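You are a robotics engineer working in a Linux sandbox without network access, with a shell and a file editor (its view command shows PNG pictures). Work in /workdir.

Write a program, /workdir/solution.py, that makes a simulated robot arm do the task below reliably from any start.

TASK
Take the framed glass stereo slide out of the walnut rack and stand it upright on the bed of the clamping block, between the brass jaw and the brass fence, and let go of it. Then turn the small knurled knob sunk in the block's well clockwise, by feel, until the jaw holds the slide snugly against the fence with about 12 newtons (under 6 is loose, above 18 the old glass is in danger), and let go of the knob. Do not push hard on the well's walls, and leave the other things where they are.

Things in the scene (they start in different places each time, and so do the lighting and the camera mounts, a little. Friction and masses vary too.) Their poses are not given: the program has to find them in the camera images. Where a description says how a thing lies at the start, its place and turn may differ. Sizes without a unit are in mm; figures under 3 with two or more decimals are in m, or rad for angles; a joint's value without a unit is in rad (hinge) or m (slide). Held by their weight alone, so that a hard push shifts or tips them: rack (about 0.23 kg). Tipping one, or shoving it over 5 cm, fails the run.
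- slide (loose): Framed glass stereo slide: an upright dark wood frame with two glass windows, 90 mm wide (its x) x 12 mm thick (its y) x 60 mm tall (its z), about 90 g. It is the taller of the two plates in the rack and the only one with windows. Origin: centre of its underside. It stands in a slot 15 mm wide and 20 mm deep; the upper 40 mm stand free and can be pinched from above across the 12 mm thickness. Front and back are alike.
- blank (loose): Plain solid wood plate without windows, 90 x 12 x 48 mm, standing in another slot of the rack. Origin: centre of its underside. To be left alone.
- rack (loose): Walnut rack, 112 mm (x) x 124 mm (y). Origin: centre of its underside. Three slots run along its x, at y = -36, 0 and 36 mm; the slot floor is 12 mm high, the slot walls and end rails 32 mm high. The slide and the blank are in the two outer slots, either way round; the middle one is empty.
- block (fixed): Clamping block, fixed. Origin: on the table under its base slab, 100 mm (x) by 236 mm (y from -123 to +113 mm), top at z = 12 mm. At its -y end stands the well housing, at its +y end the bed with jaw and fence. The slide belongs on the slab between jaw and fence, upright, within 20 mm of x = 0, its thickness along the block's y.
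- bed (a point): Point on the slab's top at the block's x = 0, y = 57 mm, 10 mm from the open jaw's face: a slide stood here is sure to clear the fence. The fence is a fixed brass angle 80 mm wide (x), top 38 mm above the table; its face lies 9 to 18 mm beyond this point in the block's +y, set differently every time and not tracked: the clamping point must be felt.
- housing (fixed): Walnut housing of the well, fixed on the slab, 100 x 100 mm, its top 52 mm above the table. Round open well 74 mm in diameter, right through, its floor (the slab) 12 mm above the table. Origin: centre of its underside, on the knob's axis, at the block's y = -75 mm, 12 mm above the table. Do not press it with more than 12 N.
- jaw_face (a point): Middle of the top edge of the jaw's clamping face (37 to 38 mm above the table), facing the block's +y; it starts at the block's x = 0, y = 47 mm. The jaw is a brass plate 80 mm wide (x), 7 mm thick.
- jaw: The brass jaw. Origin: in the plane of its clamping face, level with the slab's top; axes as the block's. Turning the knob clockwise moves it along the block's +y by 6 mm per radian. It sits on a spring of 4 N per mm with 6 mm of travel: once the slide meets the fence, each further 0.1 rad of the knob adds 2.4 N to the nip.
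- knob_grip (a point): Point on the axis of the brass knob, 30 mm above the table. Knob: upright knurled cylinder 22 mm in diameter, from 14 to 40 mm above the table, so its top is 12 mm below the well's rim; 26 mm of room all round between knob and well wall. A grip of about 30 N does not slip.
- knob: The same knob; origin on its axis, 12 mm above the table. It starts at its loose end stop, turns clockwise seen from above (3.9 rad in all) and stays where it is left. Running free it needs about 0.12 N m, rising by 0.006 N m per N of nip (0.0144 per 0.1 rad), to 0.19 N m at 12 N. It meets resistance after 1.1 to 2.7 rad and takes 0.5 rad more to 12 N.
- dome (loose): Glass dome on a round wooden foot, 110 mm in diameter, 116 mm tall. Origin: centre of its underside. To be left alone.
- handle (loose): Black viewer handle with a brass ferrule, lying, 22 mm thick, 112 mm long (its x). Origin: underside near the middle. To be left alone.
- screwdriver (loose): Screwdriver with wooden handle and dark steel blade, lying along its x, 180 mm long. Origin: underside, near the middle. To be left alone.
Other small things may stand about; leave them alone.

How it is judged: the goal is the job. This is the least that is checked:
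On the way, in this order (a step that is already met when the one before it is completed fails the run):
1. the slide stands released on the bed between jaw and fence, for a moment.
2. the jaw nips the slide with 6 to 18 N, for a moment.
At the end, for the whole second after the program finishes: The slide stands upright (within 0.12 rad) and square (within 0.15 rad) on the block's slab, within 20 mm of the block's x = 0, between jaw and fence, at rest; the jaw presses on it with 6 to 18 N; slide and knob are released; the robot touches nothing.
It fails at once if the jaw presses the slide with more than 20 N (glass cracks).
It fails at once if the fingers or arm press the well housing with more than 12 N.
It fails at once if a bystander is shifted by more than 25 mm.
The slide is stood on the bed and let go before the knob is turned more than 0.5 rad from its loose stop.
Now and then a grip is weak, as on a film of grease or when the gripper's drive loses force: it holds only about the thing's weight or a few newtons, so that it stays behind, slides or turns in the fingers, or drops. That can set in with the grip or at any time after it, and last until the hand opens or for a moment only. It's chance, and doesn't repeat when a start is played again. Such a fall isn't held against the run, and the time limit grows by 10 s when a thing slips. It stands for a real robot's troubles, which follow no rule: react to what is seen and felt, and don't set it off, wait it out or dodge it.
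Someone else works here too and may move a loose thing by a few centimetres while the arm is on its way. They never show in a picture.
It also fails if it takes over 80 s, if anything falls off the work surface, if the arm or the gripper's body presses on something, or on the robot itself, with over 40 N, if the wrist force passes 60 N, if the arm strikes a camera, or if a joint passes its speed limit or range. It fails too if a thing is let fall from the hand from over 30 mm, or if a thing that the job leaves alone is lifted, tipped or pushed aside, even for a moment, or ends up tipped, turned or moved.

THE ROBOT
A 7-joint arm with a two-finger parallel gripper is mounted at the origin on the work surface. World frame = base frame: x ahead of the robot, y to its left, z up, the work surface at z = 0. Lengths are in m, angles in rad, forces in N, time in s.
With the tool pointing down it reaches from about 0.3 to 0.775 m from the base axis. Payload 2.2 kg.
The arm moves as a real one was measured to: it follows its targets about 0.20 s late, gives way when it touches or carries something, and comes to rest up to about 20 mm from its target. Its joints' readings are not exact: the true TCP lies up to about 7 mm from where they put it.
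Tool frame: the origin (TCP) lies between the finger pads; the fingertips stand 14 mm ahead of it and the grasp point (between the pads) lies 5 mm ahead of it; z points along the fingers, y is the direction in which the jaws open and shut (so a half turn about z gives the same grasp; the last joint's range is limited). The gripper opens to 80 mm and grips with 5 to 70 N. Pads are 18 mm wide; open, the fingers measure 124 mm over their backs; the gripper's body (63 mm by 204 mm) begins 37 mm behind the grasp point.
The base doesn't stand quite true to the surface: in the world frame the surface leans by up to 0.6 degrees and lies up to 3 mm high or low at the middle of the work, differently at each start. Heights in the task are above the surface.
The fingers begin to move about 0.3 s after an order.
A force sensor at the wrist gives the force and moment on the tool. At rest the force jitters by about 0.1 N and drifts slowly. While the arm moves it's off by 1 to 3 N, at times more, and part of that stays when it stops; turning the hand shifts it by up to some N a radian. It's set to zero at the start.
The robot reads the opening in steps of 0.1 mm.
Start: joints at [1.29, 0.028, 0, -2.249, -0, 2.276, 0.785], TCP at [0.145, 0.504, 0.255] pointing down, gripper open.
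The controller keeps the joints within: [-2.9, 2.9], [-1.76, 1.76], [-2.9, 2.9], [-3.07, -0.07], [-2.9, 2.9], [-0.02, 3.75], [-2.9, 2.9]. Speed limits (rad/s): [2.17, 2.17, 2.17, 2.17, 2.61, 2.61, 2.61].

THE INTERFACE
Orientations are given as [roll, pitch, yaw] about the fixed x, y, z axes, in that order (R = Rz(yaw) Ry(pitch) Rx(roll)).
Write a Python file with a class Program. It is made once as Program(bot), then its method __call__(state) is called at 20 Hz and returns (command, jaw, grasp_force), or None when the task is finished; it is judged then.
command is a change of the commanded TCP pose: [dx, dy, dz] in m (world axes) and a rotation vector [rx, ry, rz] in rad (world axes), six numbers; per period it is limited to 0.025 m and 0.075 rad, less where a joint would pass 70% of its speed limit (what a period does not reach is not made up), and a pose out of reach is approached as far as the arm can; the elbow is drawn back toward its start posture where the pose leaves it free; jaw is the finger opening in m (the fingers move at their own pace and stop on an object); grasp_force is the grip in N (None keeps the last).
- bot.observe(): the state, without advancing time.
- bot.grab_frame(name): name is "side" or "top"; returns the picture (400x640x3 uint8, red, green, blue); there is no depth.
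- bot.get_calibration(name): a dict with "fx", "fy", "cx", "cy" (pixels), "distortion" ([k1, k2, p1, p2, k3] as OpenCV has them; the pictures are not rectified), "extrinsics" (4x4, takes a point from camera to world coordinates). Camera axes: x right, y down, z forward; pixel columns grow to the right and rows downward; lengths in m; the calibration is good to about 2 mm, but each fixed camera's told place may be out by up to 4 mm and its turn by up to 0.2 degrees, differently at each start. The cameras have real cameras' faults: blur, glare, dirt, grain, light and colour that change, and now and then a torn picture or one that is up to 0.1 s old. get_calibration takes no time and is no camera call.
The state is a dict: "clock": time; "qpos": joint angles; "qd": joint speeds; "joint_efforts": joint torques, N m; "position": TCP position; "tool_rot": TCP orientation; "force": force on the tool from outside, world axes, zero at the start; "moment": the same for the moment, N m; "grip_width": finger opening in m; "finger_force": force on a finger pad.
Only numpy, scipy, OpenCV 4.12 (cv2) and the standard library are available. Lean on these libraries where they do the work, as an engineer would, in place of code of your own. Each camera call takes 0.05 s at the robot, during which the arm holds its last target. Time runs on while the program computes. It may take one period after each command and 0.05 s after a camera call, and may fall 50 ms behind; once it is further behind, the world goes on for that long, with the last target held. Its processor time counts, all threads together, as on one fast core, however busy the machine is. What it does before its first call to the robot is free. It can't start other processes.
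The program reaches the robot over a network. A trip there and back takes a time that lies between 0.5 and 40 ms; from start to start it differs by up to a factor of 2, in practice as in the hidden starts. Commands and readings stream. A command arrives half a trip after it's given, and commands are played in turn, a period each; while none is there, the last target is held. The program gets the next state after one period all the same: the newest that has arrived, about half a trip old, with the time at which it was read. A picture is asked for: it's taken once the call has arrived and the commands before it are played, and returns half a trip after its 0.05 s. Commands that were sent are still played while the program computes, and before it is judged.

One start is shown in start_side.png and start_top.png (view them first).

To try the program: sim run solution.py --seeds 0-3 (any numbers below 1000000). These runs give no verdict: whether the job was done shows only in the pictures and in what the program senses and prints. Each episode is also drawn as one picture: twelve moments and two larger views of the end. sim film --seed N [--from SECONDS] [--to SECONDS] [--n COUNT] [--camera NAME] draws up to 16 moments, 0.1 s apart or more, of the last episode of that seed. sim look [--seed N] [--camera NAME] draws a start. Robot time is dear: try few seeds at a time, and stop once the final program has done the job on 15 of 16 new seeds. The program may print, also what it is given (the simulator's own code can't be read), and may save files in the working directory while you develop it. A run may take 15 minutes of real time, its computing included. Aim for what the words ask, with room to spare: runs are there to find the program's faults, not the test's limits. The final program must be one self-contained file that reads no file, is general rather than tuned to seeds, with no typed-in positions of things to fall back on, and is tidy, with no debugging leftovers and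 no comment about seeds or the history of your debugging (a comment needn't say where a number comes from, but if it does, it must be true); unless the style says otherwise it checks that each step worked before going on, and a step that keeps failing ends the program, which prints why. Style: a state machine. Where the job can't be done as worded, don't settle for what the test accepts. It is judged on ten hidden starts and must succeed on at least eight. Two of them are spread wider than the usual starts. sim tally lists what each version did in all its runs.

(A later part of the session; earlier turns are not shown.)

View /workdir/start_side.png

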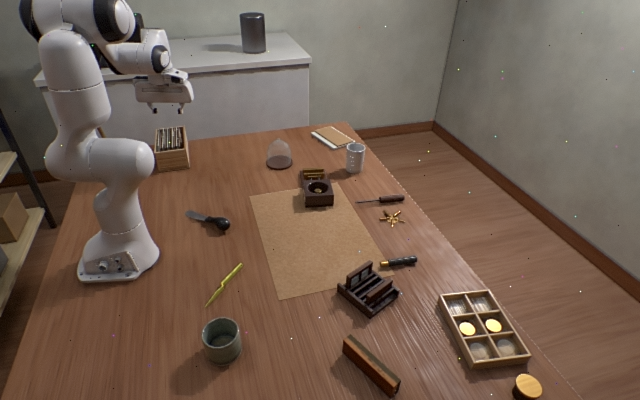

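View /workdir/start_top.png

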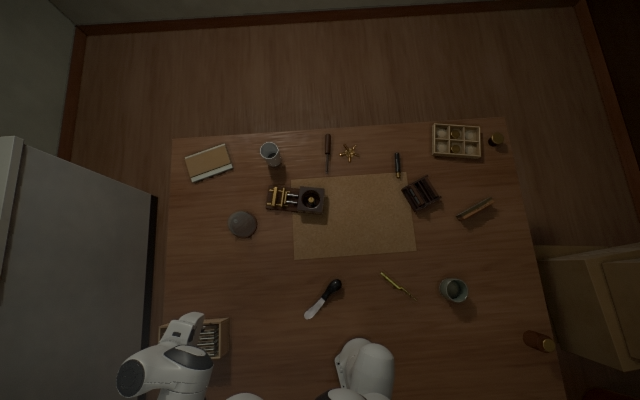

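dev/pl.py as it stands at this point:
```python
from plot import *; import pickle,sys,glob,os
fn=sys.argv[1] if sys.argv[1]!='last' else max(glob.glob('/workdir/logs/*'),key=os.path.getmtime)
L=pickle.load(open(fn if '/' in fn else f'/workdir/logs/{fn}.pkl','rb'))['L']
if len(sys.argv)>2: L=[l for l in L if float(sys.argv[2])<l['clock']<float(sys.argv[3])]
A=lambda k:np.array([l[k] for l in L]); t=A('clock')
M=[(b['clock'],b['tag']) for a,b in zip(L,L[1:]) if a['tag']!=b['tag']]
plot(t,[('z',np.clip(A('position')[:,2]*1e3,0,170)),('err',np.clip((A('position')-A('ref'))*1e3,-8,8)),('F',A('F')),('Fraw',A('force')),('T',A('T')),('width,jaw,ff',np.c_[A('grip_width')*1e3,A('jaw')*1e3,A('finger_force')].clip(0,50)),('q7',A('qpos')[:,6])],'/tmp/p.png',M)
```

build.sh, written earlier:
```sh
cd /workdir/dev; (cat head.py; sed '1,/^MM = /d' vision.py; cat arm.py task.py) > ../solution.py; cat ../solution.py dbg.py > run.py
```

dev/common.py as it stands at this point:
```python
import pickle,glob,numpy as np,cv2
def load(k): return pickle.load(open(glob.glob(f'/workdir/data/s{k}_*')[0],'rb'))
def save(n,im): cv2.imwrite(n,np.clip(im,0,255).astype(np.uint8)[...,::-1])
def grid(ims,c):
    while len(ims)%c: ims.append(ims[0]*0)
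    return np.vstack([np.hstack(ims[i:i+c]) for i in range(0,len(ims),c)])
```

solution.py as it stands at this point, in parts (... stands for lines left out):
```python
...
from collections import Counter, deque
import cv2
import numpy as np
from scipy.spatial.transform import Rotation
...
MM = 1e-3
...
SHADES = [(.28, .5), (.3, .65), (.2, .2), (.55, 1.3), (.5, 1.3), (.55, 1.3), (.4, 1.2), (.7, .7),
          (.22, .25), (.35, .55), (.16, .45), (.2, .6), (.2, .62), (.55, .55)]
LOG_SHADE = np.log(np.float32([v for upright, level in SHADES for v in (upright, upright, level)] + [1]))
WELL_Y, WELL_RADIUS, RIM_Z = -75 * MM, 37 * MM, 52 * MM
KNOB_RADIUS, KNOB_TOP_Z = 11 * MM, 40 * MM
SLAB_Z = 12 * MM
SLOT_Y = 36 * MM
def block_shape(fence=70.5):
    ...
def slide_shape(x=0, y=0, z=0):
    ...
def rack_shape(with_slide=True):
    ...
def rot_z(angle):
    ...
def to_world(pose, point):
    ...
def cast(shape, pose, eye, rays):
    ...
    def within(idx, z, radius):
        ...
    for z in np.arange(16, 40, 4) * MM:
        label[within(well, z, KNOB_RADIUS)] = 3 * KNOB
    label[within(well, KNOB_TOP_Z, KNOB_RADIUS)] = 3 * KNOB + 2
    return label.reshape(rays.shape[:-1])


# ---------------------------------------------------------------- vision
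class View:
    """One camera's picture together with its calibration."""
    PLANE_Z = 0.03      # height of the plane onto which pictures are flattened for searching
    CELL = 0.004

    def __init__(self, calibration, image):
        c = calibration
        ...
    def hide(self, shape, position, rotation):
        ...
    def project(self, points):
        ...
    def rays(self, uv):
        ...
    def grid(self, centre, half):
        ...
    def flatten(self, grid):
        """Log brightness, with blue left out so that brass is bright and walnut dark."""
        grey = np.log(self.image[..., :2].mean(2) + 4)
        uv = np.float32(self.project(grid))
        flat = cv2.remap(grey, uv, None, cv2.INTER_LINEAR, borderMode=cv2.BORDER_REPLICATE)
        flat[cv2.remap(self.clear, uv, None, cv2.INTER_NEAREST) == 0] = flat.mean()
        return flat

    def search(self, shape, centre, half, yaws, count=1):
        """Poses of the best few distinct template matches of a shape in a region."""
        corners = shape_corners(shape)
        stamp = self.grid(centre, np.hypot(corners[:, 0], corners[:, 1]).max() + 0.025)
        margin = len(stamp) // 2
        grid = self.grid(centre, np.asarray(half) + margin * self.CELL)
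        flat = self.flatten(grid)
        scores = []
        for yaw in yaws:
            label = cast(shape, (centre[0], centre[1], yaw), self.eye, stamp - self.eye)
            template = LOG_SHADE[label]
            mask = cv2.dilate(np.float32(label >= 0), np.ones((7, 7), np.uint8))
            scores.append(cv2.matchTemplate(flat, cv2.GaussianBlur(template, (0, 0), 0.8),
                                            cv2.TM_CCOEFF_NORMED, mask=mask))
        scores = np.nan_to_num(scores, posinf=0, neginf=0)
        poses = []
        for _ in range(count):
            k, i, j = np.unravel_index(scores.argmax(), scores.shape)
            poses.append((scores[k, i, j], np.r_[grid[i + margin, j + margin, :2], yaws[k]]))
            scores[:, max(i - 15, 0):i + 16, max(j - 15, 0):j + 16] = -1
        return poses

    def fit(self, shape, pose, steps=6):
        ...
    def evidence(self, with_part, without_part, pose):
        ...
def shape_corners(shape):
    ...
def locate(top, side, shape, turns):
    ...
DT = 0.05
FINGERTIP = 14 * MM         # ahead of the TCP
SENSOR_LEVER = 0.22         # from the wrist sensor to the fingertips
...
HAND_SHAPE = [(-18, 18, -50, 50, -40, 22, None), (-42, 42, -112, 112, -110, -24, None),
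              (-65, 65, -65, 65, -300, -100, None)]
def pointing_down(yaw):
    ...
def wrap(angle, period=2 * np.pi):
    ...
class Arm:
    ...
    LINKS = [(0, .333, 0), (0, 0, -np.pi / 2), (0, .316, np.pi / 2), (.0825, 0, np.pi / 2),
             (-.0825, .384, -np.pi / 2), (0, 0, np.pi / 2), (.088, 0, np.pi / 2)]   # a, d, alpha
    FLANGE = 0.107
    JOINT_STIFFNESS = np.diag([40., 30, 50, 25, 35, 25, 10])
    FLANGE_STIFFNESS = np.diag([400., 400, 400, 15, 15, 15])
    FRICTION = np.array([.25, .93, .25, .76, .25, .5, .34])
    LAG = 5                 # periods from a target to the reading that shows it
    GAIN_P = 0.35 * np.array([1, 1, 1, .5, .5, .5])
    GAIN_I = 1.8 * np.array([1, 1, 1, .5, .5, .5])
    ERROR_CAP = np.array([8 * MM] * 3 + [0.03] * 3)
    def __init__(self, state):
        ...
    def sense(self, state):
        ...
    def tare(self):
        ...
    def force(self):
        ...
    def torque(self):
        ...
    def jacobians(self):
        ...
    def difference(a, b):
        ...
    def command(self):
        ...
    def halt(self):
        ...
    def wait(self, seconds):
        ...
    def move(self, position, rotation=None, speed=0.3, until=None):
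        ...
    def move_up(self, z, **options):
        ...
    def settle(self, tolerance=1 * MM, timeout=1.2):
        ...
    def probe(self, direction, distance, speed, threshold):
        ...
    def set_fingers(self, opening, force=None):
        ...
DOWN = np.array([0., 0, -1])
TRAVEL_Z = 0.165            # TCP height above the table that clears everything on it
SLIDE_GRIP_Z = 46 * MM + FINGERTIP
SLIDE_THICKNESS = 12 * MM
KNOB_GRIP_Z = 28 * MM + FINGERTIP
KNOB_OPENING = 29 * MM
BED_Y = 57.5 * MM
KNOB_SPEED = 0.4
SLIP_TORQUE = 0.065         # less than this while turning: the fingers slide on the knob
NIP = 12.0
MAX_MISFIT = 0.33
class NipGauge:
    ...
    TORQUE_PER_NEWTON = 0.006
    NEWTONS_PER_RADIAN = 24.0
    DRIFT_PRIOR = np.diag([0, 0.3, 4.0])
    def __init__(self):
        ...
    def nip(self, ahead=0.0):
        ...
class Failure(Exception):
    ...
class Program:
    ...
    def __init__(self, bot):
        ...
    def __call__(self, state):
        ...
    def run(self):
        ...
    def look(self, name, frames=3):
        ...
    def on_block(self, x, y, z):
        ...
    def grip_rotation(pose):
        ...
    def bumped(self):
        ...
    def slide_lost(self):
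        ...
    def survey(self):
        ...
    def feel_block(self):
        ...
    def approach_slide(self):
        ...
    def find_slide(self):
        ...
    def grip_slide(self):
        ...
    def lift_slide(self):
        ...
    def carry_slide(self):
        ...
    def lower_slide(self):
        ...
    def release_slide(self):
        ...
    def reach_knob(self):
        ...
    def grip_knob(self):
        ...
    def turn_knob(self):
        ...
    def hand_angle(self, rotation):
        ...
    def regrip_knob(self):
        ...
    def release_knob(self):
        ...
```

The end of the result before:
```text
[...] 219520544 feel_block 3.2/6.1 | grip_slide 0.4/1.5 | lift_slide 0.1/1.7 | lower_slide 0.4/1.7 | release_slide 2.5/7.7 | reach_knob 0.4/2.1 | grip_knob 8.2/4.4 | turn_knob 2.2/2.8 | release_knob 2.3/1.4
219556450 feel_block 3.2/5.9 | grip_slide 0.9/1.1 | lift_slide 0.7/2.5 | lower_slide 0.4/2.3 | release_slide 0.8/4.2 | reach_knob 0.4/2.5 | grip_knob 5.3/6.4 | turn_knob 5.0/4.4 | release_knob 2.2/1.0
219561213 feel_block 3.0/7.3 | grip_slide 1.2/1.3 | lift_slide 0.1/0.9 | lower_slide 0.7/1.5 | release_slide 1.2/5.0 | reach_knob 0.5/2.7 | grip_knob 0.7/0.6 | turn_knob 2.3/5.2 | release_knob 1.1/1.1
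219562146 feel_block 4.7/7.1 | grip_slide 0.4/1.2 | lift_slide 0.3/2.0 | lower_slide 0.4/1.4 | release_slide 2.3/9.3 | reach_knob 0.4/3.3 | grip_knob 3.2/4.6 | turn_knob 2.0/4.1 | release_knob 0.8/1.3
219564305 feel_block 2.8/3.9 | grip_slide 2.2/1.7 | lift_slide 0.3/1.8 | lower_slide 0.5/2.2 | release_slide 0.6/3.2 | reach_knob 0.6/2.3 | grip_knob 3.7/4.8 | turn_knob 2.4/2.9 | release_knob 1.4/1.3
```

```bash
cd /workdir/dev; python3 pl.py 219518883 17 31; cp /tmp/p.png /tmp/p5.png; python3 pl.py 219556450 17 31; python3 -c "
import cv2,numpy as np
cv2.imwrite('/tmp/p.png',np.vstack([cv2.imread(f)[[*range(0,760),*range(950,1140)]] for f in ('/tmp/p5.png','/tmp/p.png')]))"
cat > ev.py <<'E'
import sys; sys.path.insert(0,'/workdir'); from solution import *; from common import *; import os
fs=sorted(glob.glob('/workdir/logs/*'),key=os.path.getmtime); ims=[]
for f in fs:
    D=pickle.load(open(f,'rb')); vs=[v for v in D['views'] if v['name']=='side']
    if len(vs)<3: continue
    o=[]
    for v in (vs[0],vs[-1]):
        V=View(v['cal'],v['im']); V.clear=v['clear']; B=D['vars']['block_side']
        o.append(V.evidence(block_shape()+slide_shape(0,58,12),block_shape(),B))
    for v,P,r in ((vs[-1],to_world(B,[0,.04,.05]),30),(vs[1],to_world(D['vars']['rack_side'],[0,0,.05]),45)):
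        u,w=V.project(P).astype(int); im=(v['im']*(.6+.4*v['clear'][...,None]))[w-r:w+r,u-r:u+r]; ims.append(cv2.resize(im/np.percentile(im,98)*255,(300,300),interpolation=cv2.INTER_CUBIC))
    print(f,np.round(o,2))
save('/tmp/a.png',grid(ims[-24:],6))
E
python3 ev.py
```

View /tmp/p.png

View /tmp/a.png

```text
/workdir/logs/219331218.pkl [-0.67  0.47]
/workdir/logs/219439472.pkl [-0.63  0.37]
/workdir/logs/219441910.pkl [-0.55  0.16]
/workdir/logs/219442625.pkl [-0.59  0.14]
/workdir/logs/219442863.pkl [-0.58  0.38]
/workdir/logs/219516362.pkl [-0.71  0.49]
/workdir/logs/219518883.pkl [-0.63  0.42]
/workdir/logs/219519875.pkl [-0.63  0.45]
/workdir/logs/219520544.pkl [-0.75  0.38]
/workdir/logs/219556450.pkl [-0.51  0.14]
/workdir/logs/219561213.pkl [-0.41  0.09]
/workdir/logs/219562146.pkl [-0.72  0.24]
/workdir/logs/219564305.pkl [-0.71  0.31]
```

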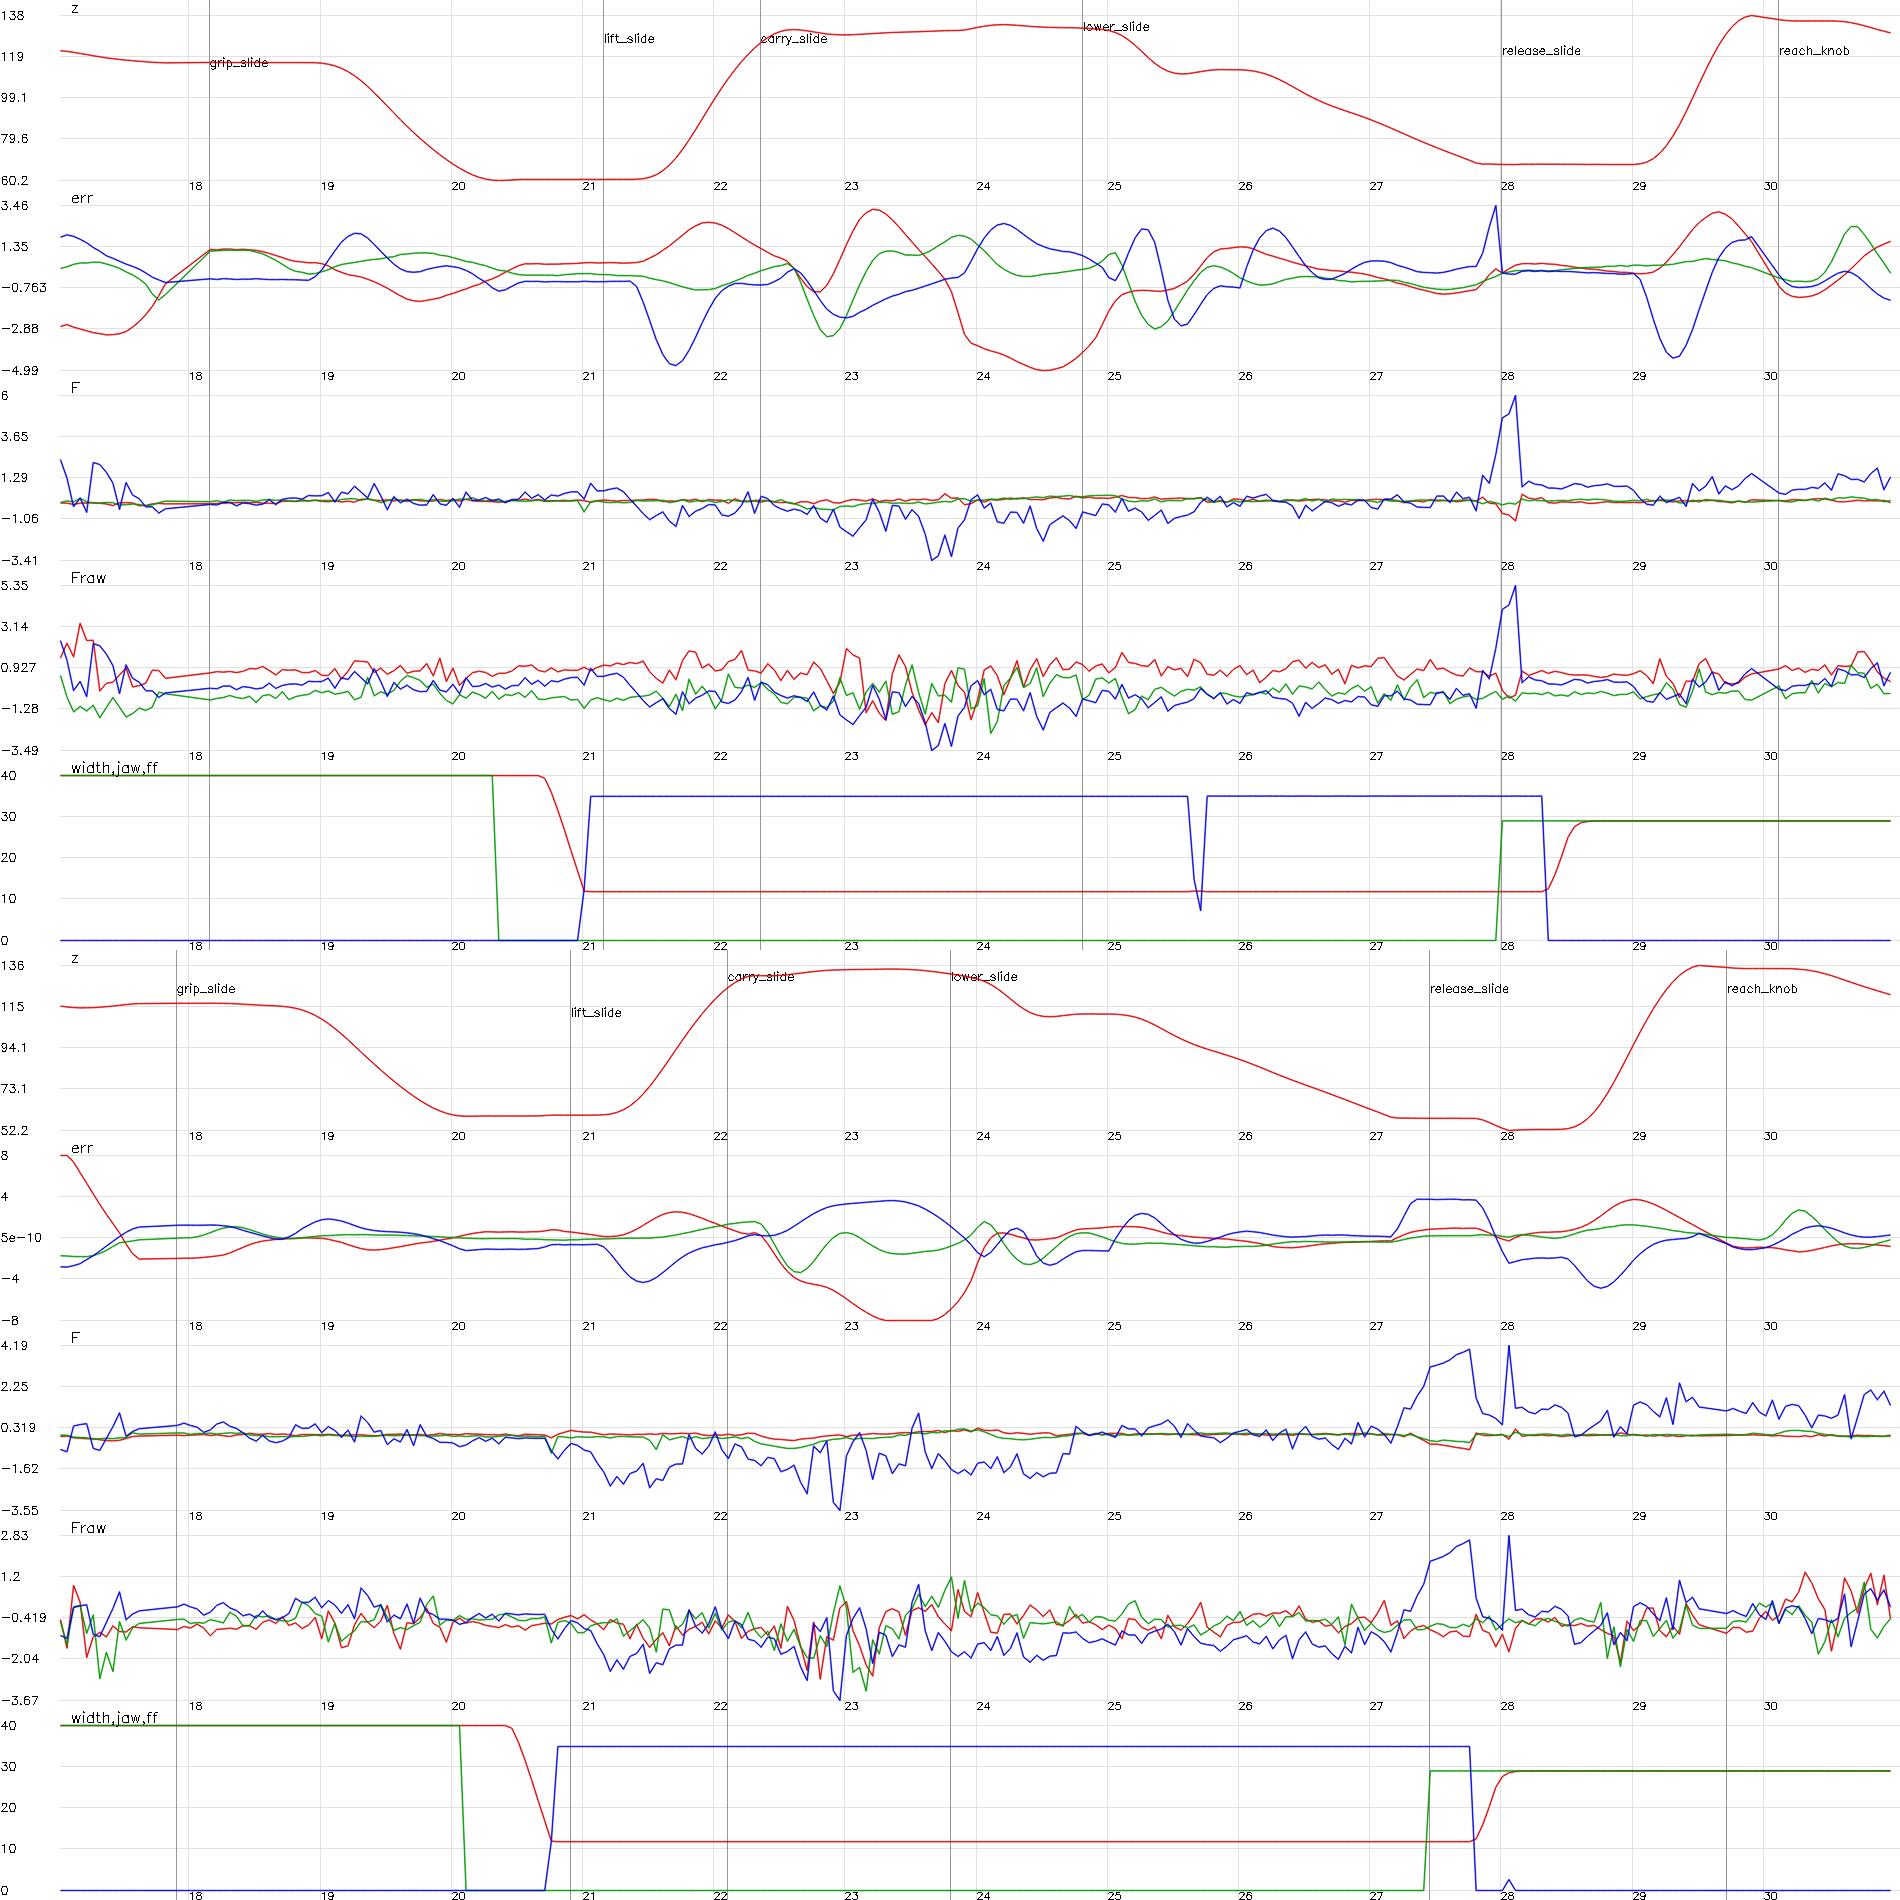

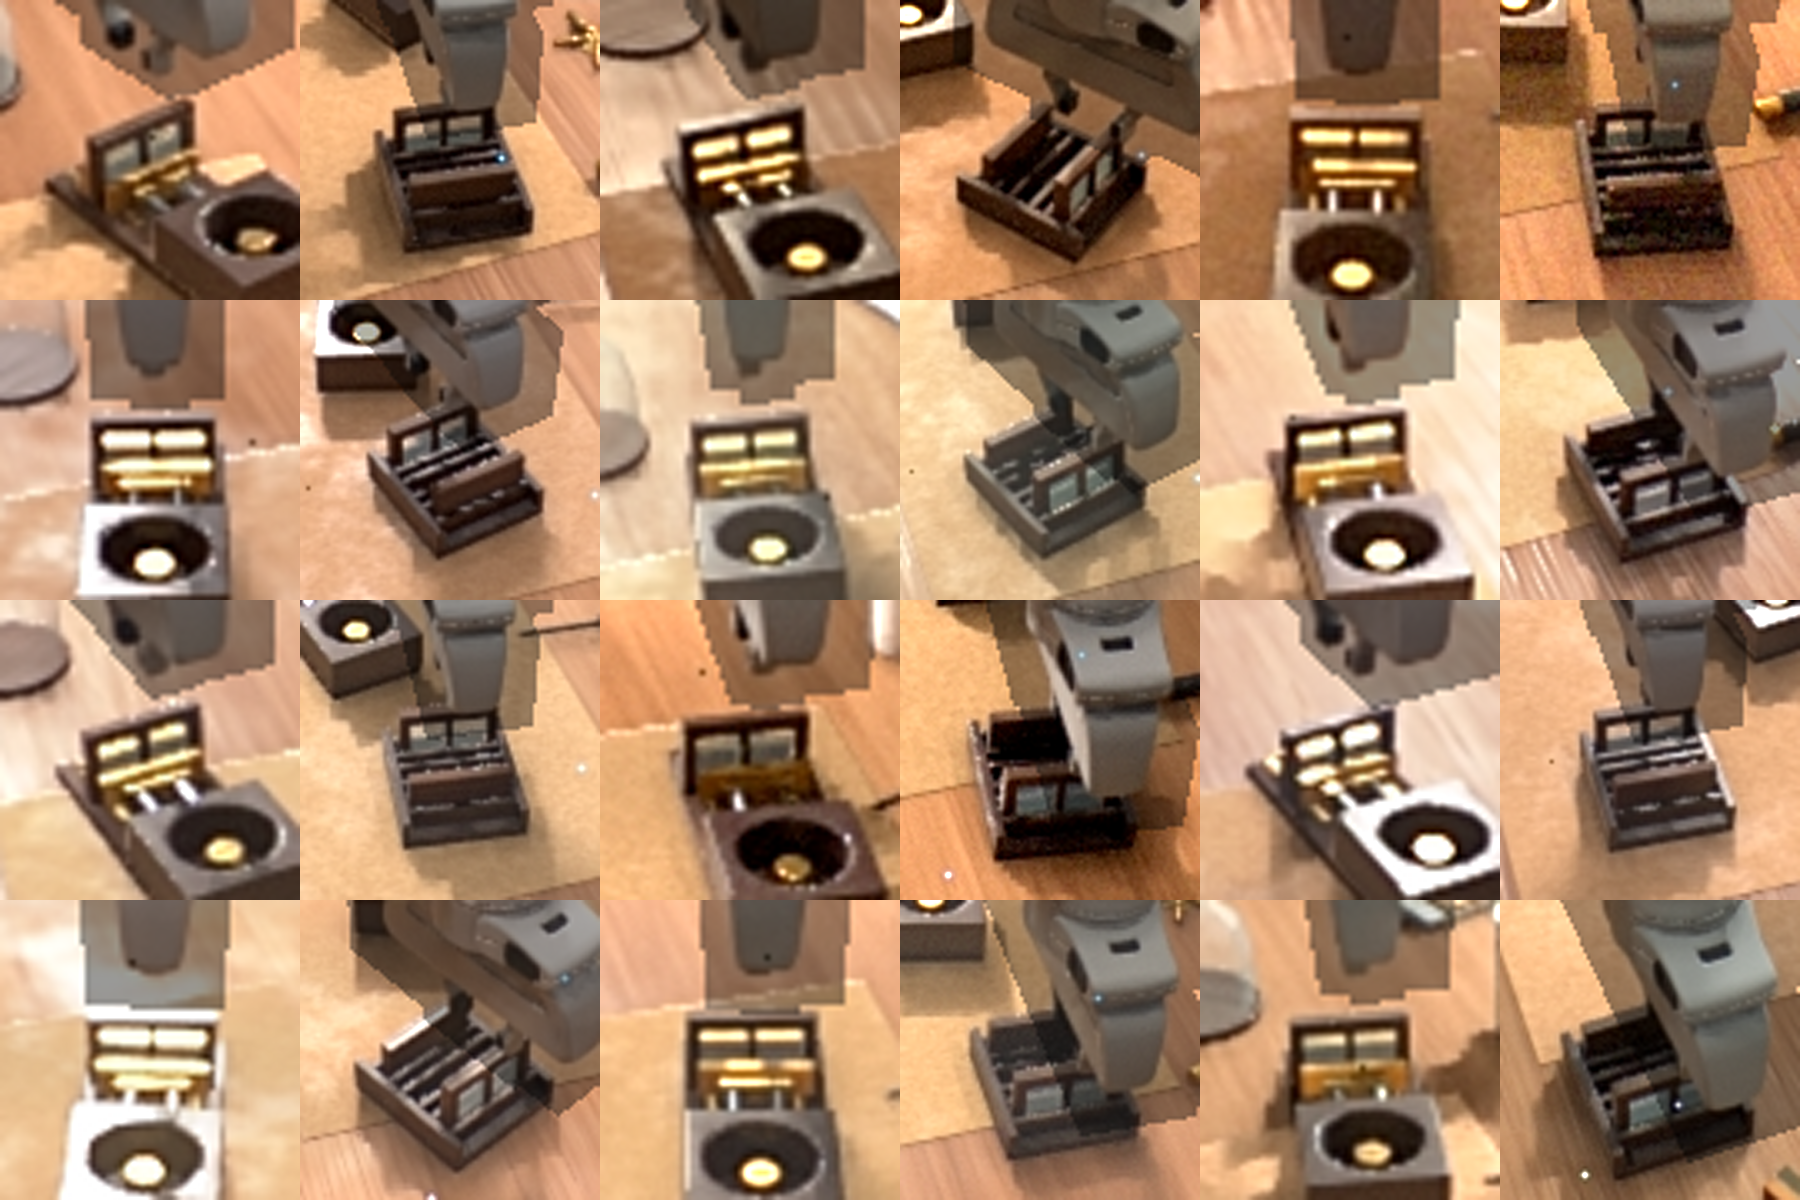

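```bash
cd /workdir; cat > dev/collect2.py <<'E'
import numpy as np, pickle, os, time
class Program:
    def __init__(s,bot): s.bot=bot
    def __call__(s,st):
        d={}
        for n in ('side','top'):
            d[n]=[s.bot.grab_frame(n) for _ in range(3)]
            d['c'+n]=s.bot.get_calibration(n)
        pickle.dump(d,open('/workdir/data/x_%d.pkl'%(time.time()*1e6%1e12),'wb'))
E
sim run dev/collect2.py --seeds 100-129 | tail -1; cd dev; cat > tv2.py <<'E'
import sys; sys.path.insert(0,'/workdir'); from solution import *; from common import *
ims=[]
for i,f in enumerate(sorted(glob.glob('/workdir/data/x_*'))):
    d=pickle.load(open(f,'rb')); T,S=(View(d['c'+n],np.median(d[n],0)) for n in ('top','side'))
    bt,bs,be=locate(T,S,block_shape(),[0]); rt,rs,re=locate(T,S,rack_shape(),np.arange(4)*np.pi/2)
    alt=S.fit(rack_shape(),S.search(rack_shape(),rs[:2],.016,[rs[2]+np.pi])[0][1])[1]
    sc=[S.search(rack_shape(),rs[:2],.016,[rs[2]+a])[0][0] for a in (0,np.pi)]
    ev=S.evidence(rack_shape(),rack_shape(False),rs)
    print(i,bt[:2].round(2),'%.2f e%.2f |'%(wrap(bt[2]),be),rt[:2].round(2),'%.2f e%.2f alt %.2f ncc %.2f %.2f ev %.2f'%(wrap(rt[2],np.pi),re,alt,*sc,ev),((rs-rt-bs+bt)*1e3).round())
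    im=T.image/np.percentile(T.image[130:280,220:460],98)*255; im=cv2.resize(im,None,fx=1.5,fy=1.5)
    for P in (to_world(bt,[[-.031,-.045,.09],[.031,-.045,.09],[.031,.159,.09],[-.031,.159,.09]]),to_world(rt,[[-.045,.036,.072],[.045,.036,.072]])):
        cv2.polylines(im,[np.int32(T.project(P)*1.5)],True,(0,255,0))
    ims.append(im[200:400,320:700])
save('/tmp/a.png',grid(ims,5))
E
OMP_NUM_THREADS=1 python3 tv2.py
```

View /tmp/a.png

```text
30 run
0 [0.46 0.19] 0.26 e0.13 | [ 0.65 -0.26] -0.58 e0.16 alt 0.38 ncc 0.82 0.55 ev 0.45 [ 1. -1. 16.]
1 [0.62 0.08] -0.32 e0.15 | [ 0.51 -0.23] 0.29 e0.13 alt 0.33 ncc 0.91 0.72 ev 0.39 [ 1.  3. -3.]
2 [ 0.5  -0.01] 0.06 e0.15 | [ 0.44 -0.27] -0.26 e0.14 alt 0.48 ncc 0.86 0.58 ev 0.57 [-1.  2.  9.]
3 [0.46 0.08] -0.14 e0.16 | [ 0.49 -0.33] -0.19 e0.13 alt 0.36 ncc 0.91 0.64 ev 0.52 [  0.   1. -12.]
4 [0.57 0.09] -0.26 e0.13 | [ 0.53 -0.25] 0.21 e0.12 alt 0.38 ncc 0.89 0.65 ev 0.37 [ 1. -0. -6.]
5 [0.66 0.11] 0.00 e0.10 | [ 0.43 -0.22] 0.26 e0.10 alt 0.41 ncc 0.88 0.65 ev 0.47 [ 1. -0. -5.]
6 [0.59 0.09] -0.02 e0.16 | [ 0.62 -0.2 ] -0.42 e0.19 alt 0.43 ncc 0.84 0.59 ev 0.21 [-1.  2. 18.]
7 [0.56 0.06] 0.16 e0.15 | [ 0.42 -0.32] 0.10 e0.15 alt 0.51 ncc 0.89 0.59 ev 0.54 [2. 3. 5.]
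8 [0.57 0.13] -0.10 e0.16 | [ 0.56 -0.37] -0.28 e0.18 alt 0.40 ncc 0.87 0.58 ev 0.61 [-1. -6. 10.]
9 [0.54 0.22] -0.10 e0.13 | [ 0.48 -0.24] 0.05 e0.12 alt 0.50 ncc 0.84 0.57 ev 0.61 [-1.  6. 20.]
10 [0.54 0.2 ] 0.00 e0.11 | [ 0.6  -0.12] 0.04 e0.15 alt 0.37 ncc 0.91 0.62 ev 0.41 [-0. -1. 21.]
11 [0.43 0.08] 0.11 e0.14 | [ 0.57 -0.27] 0.53 e0.15 alt 0.26 ncc 0.86 0.78 ev 0.29 [3. 2. 7.]
12 [0.53 0.19] -0.35 e0.15 | [ 0.68 -0.09] 0.61 e0.18 alt 0.23 ncc 0.89 0.78 ev 0.23 [ 2.  3. -9.]
13 [0.59 0.08] 0.08 e0.13 | [ 0.47 -0.35] -0.12 e0.12 alt 0.42 ncc 0.87 0.61 ev 0.57 [ 2. -0.  8.]
14 [0.56 0.03] 0.16 e0.18 | [ 0.51 -0.36] 0.16 e0.12 alt 0.34 ncc 0.83 0.63 ev 0.42 [-1.  1.  8.]
15 [0.65 0.17] 0.23 e0.18 | [ 0.51 -0.32] 0.11 e0.15 alt 0.34 ncc 0.91 0.71 ev 0.45 [0. 6. 7.]
16 [0.41 0.24] 0.31 e0.12 | [ 0.57 -0.27] -0.30 e0.26 alt 0.57 ncc 0.66 0.59 ev 0.41 [ 3. -0. 10.]
17 [0.67 0.11] -0.10 e0.13 | [ 0.6 -0.3] 0.37 e0.16 alt 0.30 ncc 0.87 0.75 ev 0.37 [ 0. -4. 11.]
18 [0.62 0.26] -0.20 e0.11 | [ 0.45 -0.14] 0.21 e0.15 alt 0.39 ncc 0.84 0.58 ev 0.34 [-0. -3. -5.]
19 [0.59 0.04] -0.25 e0.09 | [ 0.53 -0.28] -0.34 e0.13 alt 0.32 ncc 0.89 0.62 ev 0.55 [-2. -2.  4.]
20 [0.66 0.15] 0.12 e0.14 | [ 0.45 -0.22] -0.03 e0.11 alt 0.46 ncc 0.87 0.61 ev 0.56 [ 2. 10.  9.]
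21 [0.46 0.19] 0.05 e0.14 | [ 0.57 -0.16] 0.57 e0.19 alt 0.30 ncc 0.88 0.79 ev 0.28 [3. 0. 7.]
22 [0.49 0.14] -0.20 e0.13 | [ 0.53 -0.34] 0.14 e0.13 alt 0.34 ncc 0.87 0.67 ev 0.43 [ 1.  1. -7.]
23 [0.42 0.44] -0.73 e0.38 | [ 0.59 -0.31] 0.22 e0.20 alt 0.37 ncc 0.79 0.62 ev 0.35 [ -2.   7. -13.]
24 [0.63 0.06] 0.18 e0.17 | [ 0.68 -0.18] -0.11 e0.13 alt 0.41 ncc 0.83 0.60 ev 0.40 [-1. -1.  3.]
25 [0.54 0.  ] -0.22 e0.18 | [ 0.61 -0.28] -0.37 e0.13 alt 0.41 ncc 0.90 0.65 ev 0.78 [-1.  2.  1.]
26 [0.44 0.21] 0.34 e0.10 | [ 0.47 -0.31] -0.29 e0.12 alt 0.28 ncc 0.88 0.65 ev 0.51 [-2.  6.  7.]
27 [0.6  0.04] 0.29 e0.14 | [ 0.59 -0.22] -0.31 e0.12 alt 0.43 ncc 0.89 0.59 ev 0.52 [-1. -1. 10.]
28 [0.61 0.16] -0.07 e0.10 | [ 0.48 -0.11] -0.40 e0.16 alt 0.38 ncc 0.90 0.60 ev 0.47 [ -0.   3. -14.]
29 [0.55 0.01] 0.27 e0.12 | [ 0.59 -0.27] 0.20 e0.12 alt 0.29 ncc 0.91 0.73 ev 0.41 [-1.  2. 14.]
```

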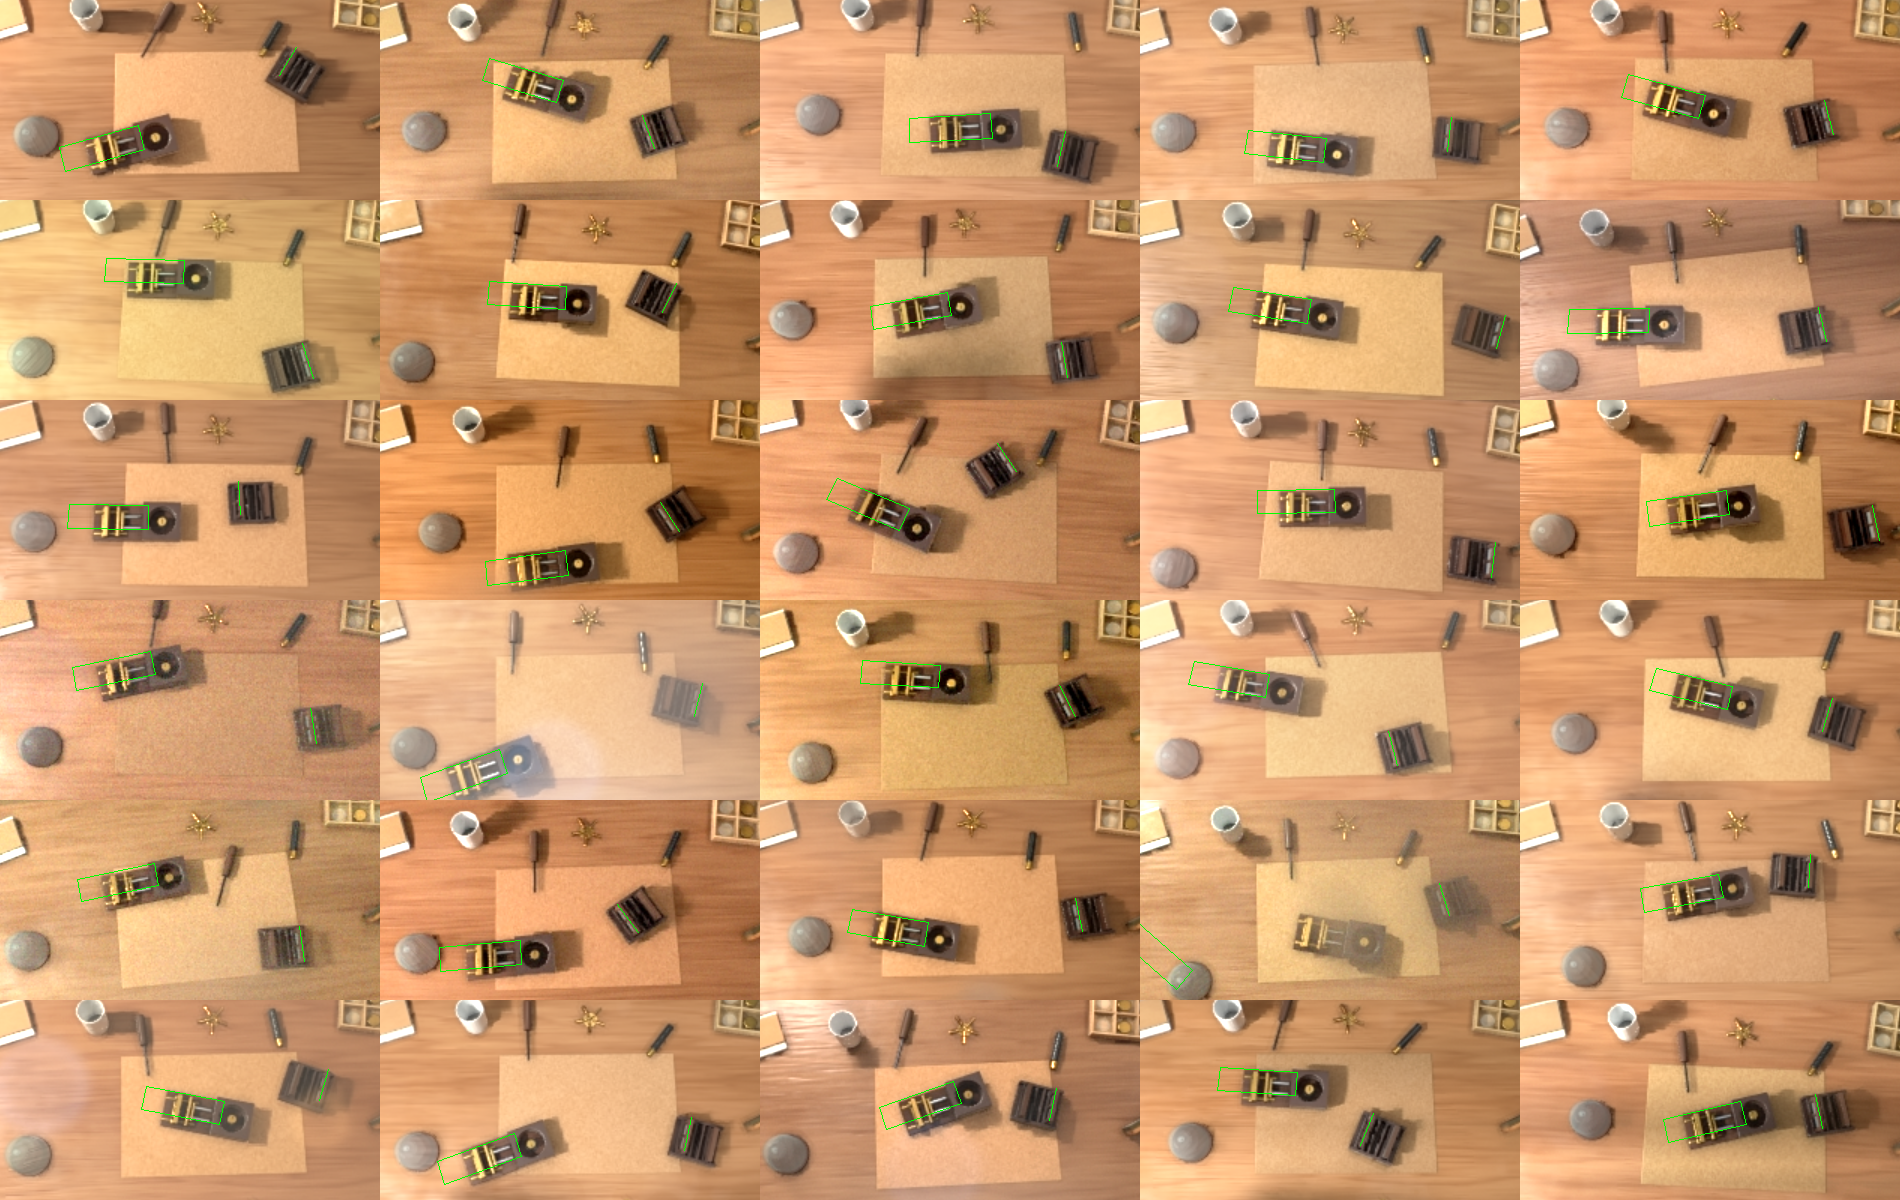

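```bash
cd /workdir/dev; cat > tv3.py <<'E'
import sys; sys.path.insert(0,'/workdir'); from solution import *; from common import *
fs=sorted(glob.glob('/workdir/data/x_*')); ims=[]
for i in (23,16,12):
    d=pickle.load(open(fs[i],'rb')); T,S=(View(d['c'+n],np.median(d[n],0)) for n in ('top','side'))
    print([(round(float(a),2),b.round(2).tolist()) for a,b in T.search(block_shape(),(.53,0),(.27,.45),np.arange(32)*np.pi/16,8)])
    ims+=[cv2.resize(v.image[130:330,200:480],None,fx=3,fy=3,interpolation=cv2.INTER_CUBIC) for v in (T,S)]
save('/tmp/a.png',grid(ims,2))
E
python3 tv3.py
```

View /tmp/a.png

```text
[(0.65, [0.43, 0.44, 5.5]), (0.63, [0.33, 0.45, 0.59]), (0.63, [0.32, 0.33, 2.36]), (0.62, [0.44, 0.36, 4.32]), (0.62, [0.75, 0.32, 0.2]), (0.6, [0.5, 0.02, 6.09]), (0.6, [0.7, 0.22, 1.96]), (0.59, [0.3, 0.02, 3.93])]
[(0.68, [0.41, 0.24, 0.39]), (0.64, [0.52, 0.44, 4.91]), (0.61, [0.37, 0.13, 2.16]), (0.6, [0.5, 0.37, 3.93]), (0.59, [0.29, -0.42, 4.32]), (0.59, [0.4, 0.45, 1.18]), (0.56, [0.27, -0.34, 5.5]), (0.55, [0.73, -0.06, 1.96])]
[(0.76, [0.53, 0.19, 5.89]), (0.73, [0.5, 0.04, 3.14]), (0.71, [0.57, 0.08, 4.12]), (0.66, [0.49, 0.41, 4.91]), (0.65, [0.44, 0.08, 2.16]), (0.63, [0.41, 0.32, 2.95]), (0.62, [0.44, 0.16, 0.98]), (0.6, [0.35, 0.4, 1.57])]
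```

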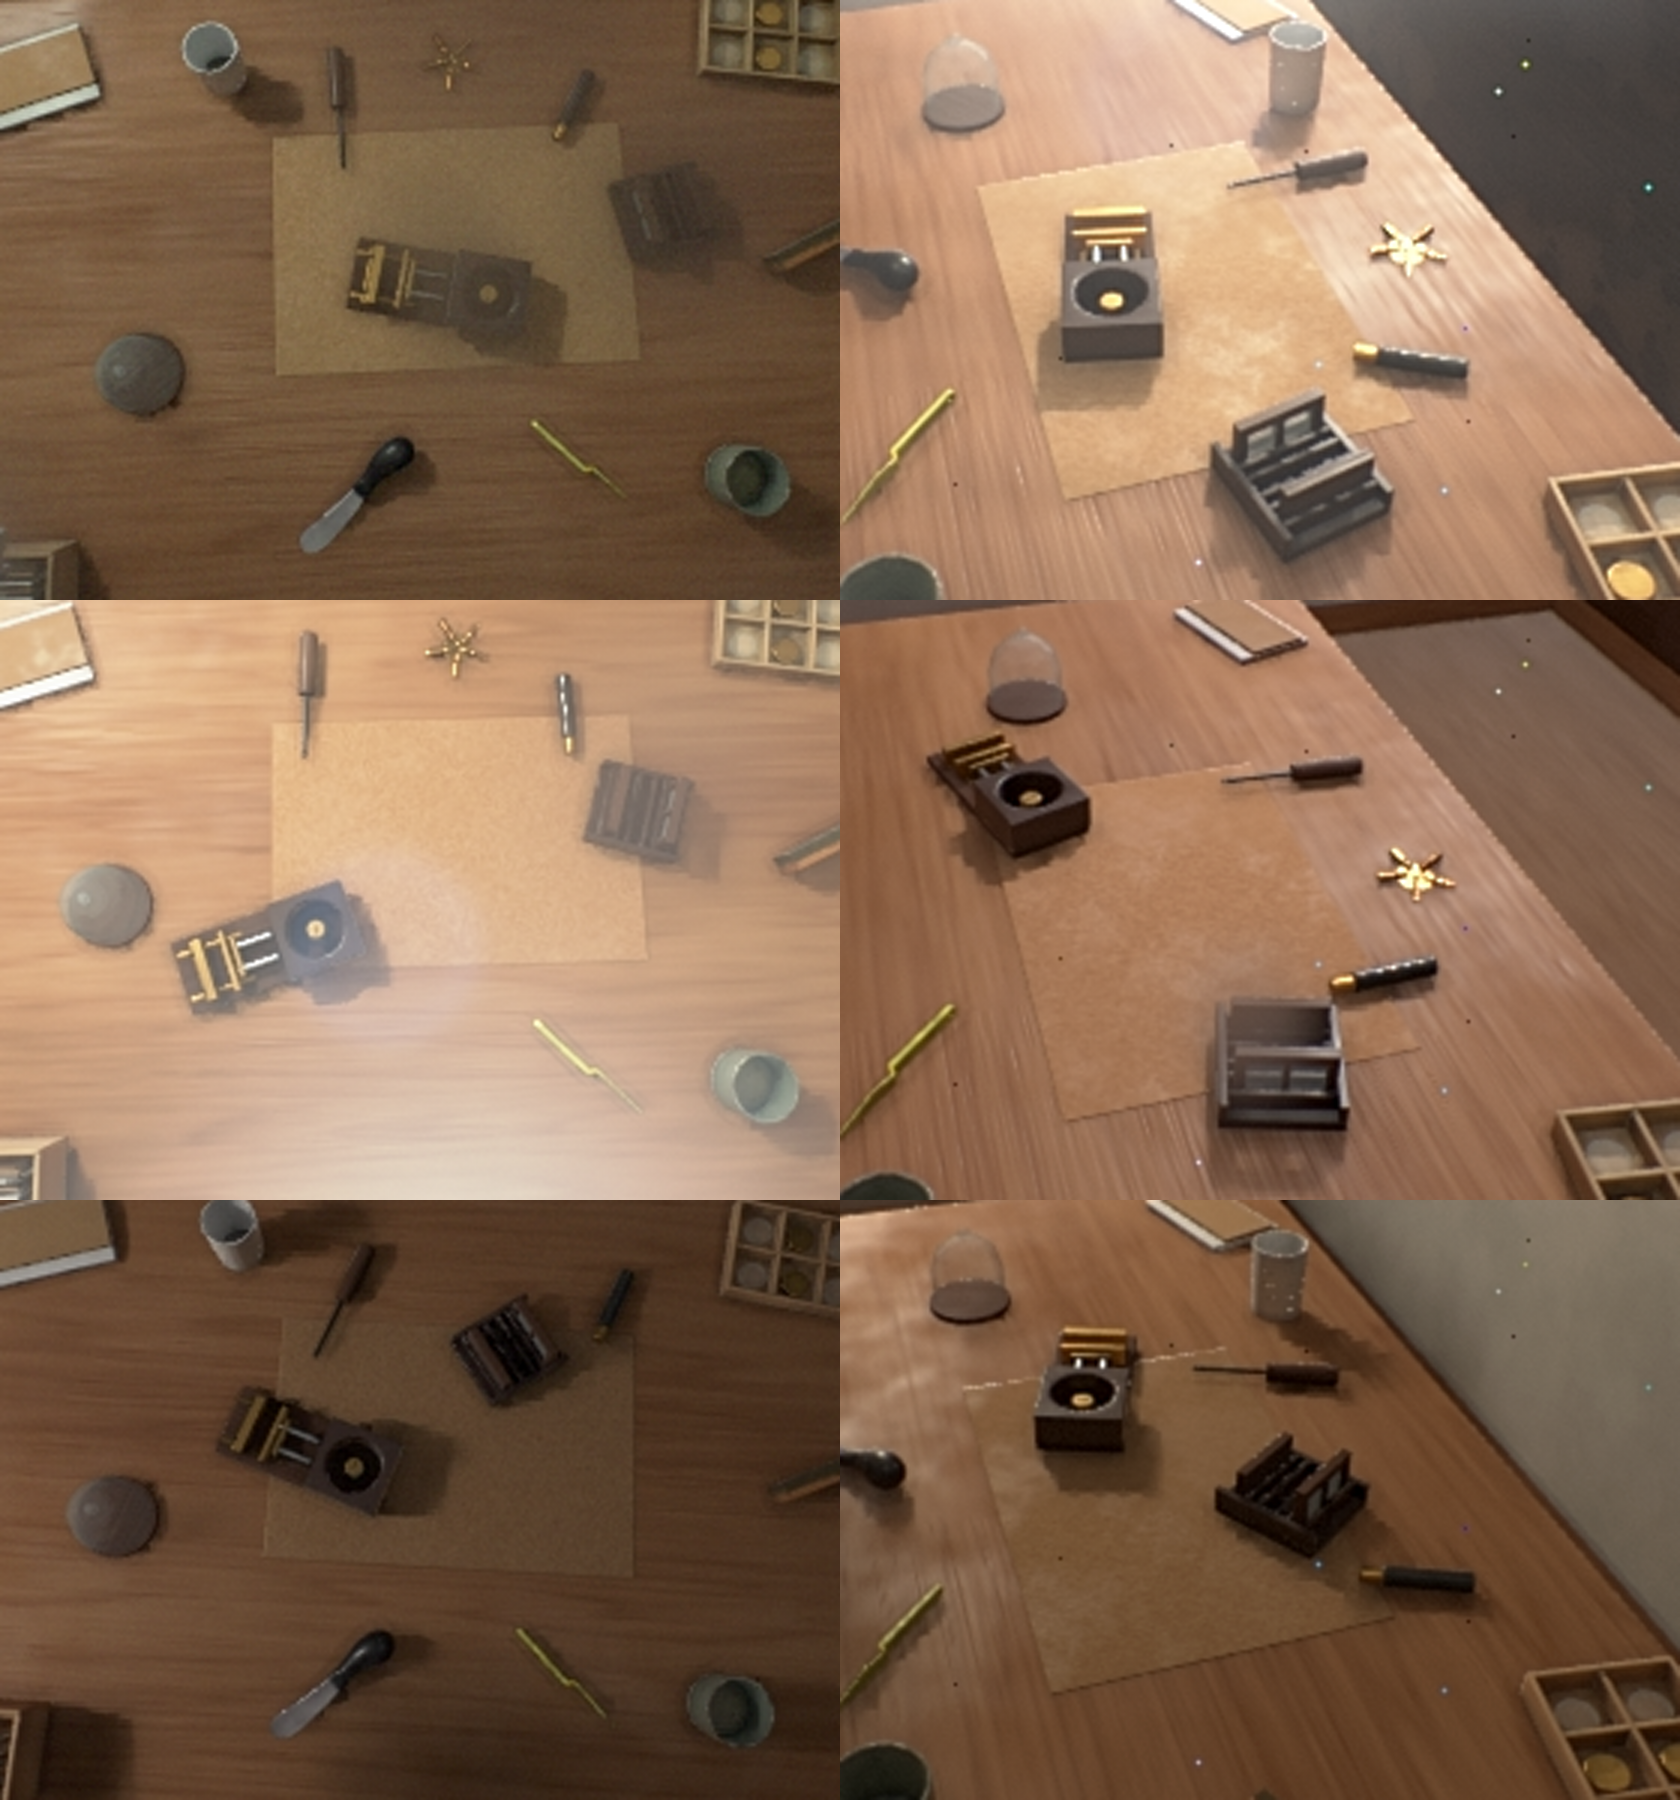

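```bash
cd /workdir/dev; python3 - <<'E'
s=open('vision.py').read()
s=s.replace("""        flat[cv2.remap(self.clear, uv, None, cv2.INTER_NEAREST) == 0] = flat.mean()
        return flat
""","""        return detail(flat, cv2.remap(self.clear, uv, None, cv2.INTER_NEAREST))
""")
s=s.replace('''"""Log brightness, with blue left out so that brass is bright and walnut dark."""''','''"""The picture's detail on the search plane; blue is left out so that brass is bright."""''')
s=s.replace("template = LOG_SHADE[label]","template = detail(cv2.GaussianBlur(LOG_SHADE[label], (0, 0), 0.6), np.ones(label.shape))")
s=s.replace("""cv2.matchTemplate(flat, cv2.GaussianBlur(template, (0, 0), 0.8),
                                            cv2.TM_CCOEFF_NORMED, mask=mask))""","cv2.matchTemplate(flat, template, cv2.TM_CCOEFF_NORMED, mask=mask))")
s=s.replace('''class View:''','''PAR=[3,6,0.05]
def detail(image, clear):
    """An image with its slow shading removed and its contrast evened out, against glare and dirt."""
    clear = np.float32(clear)
    rest = clear * (image - cv2.GaussianBlur(image * clear, (0, 0), PAR[0]) / (cv2.GaussianBlur(clear, (0, 0), PAR[0]) + 1e-3))
    return rest / np.sqrt(cv2.GaussianBlur(rest ** 2, (0, 0), PAR[1]) + PAR[2] ** 2)


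class View:''')
open('vision.py','w').write(s)
E
cp ../solution.py old.py; sh build.sh; cat > tv4.py <<'E'
import sys; sys.path.insert(0,'/workdir'); import solution as N, old as O; from common import *; from multiprocessing import Pool
fs=sorted(glob.glob('/workdir/data/x_*'))+[glob.glob(f'/workdir/data/s{k}_*')[0] for k in range(12)]
def truth(f):
    d=pickle.load(open(f,'rb')); T,S=(O.View(d['c'+n],np.median(d[n],0)) for n in ('top','side'))
    b=O.locate(T,S,O.block_shape(),[0])
    if b[2]>.3: p=T.fit(O.block_shape(),[.5,.02,6.09],10)[0]; b=(p,S.fit(O.block_shape(),S.search(O.block_shape(),p[:2],.02,[p[2]])[0][1])[0])
    return b[:2],O.locate(T,S,O.rack_shape(),np.arange(4)*np.pi/2)[:2]
def ev(a):
    f,tr,par=a; N.PAR[:]=par
    d=pickle.load(open(f,'rb')); T,S=(N.View(d['c'+n],np.median(d[n],0)) for n in ('top','side')); o=[]
    for sh,(pt,ps) in zip((N.block_shape(),N.rack_shape()),tr):
        c=T.search(sh,(.53,0),(.27,.45),np.arange(32)*np.pi/16,5); ok=[np.linalg.norm(p[:2]-pt[:2])<.02 for s,p in c]
        o.append(max([s for (s,p),k in zip(c,ok) if k]+[0])-max(s for (s,p),k in zip(c,ok) if not k))
    sc=[S.search(sh,pt[:2],.02,pt[2]+a+np.array([-.07,.07]))[0][0] for a in np.arange(4)*np.pi/2]
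    return o+[sc[0]-max(sc[1:]),sc[0]]
with Pool(4) as P:
    TR=P.map(truth,fs); pickle.dump(dict(zip(fs,TR)),open('/tmp/TR.pkl','wb'))
    for par in ([2,5,.05],[3,6,.05],[3,6,.15],[5,6,.05],[5,6,.15],[3,6,5]):
        r=np.array(P.map(ev,[(f,t,par) for f,t in zip(fs,TR)])); print(par,'min',r.min(0).round(2),'p10',np.percentile(r,10,0).round(2),'med',np.median(r,0).round(2))
E
OMP_NUM_THREADS=1 python3 tv4.py
```

```text
[2, 5, 0.05] min [ 0.01 -0.44  0.16  0.53] p10 [ 0.03 -0.05  0.2   0.57] med [0.16 0.11 0.32 0.63]
[3, 6, 0.05] min [ 0.06 -0.05  0.17  0.61] p10 [0.09 0.02 0.21 0.63] med [0.21 0.13 0.35 0.69]
[3, 6, 0.15] min [ 0.04 -0.43  0.18  0.61] p10 [0.06 0.01 0.21 0.64] med [0.19 0.12 0.36 0.69]
[5, 6, 0.05] min [ 0.1  -0.06  0.16  0.67] p10 [0.16 0.03 0.19 0.69] med [0.24 0.15 0.32 0.75]
[5, 6, 0.15] min [ 0.06 -0.05  0.17  0.67] p10 [0.12 0.04 0.19 0.69] med [0.22 0.16 0.33 0.75]
[3, 6, 5] min [-0.06 -0.48  0.18  0.58] p10 [-0.03 -0.03  0.24  0.63] med [0.08 0.1  0.38 0.68]
```

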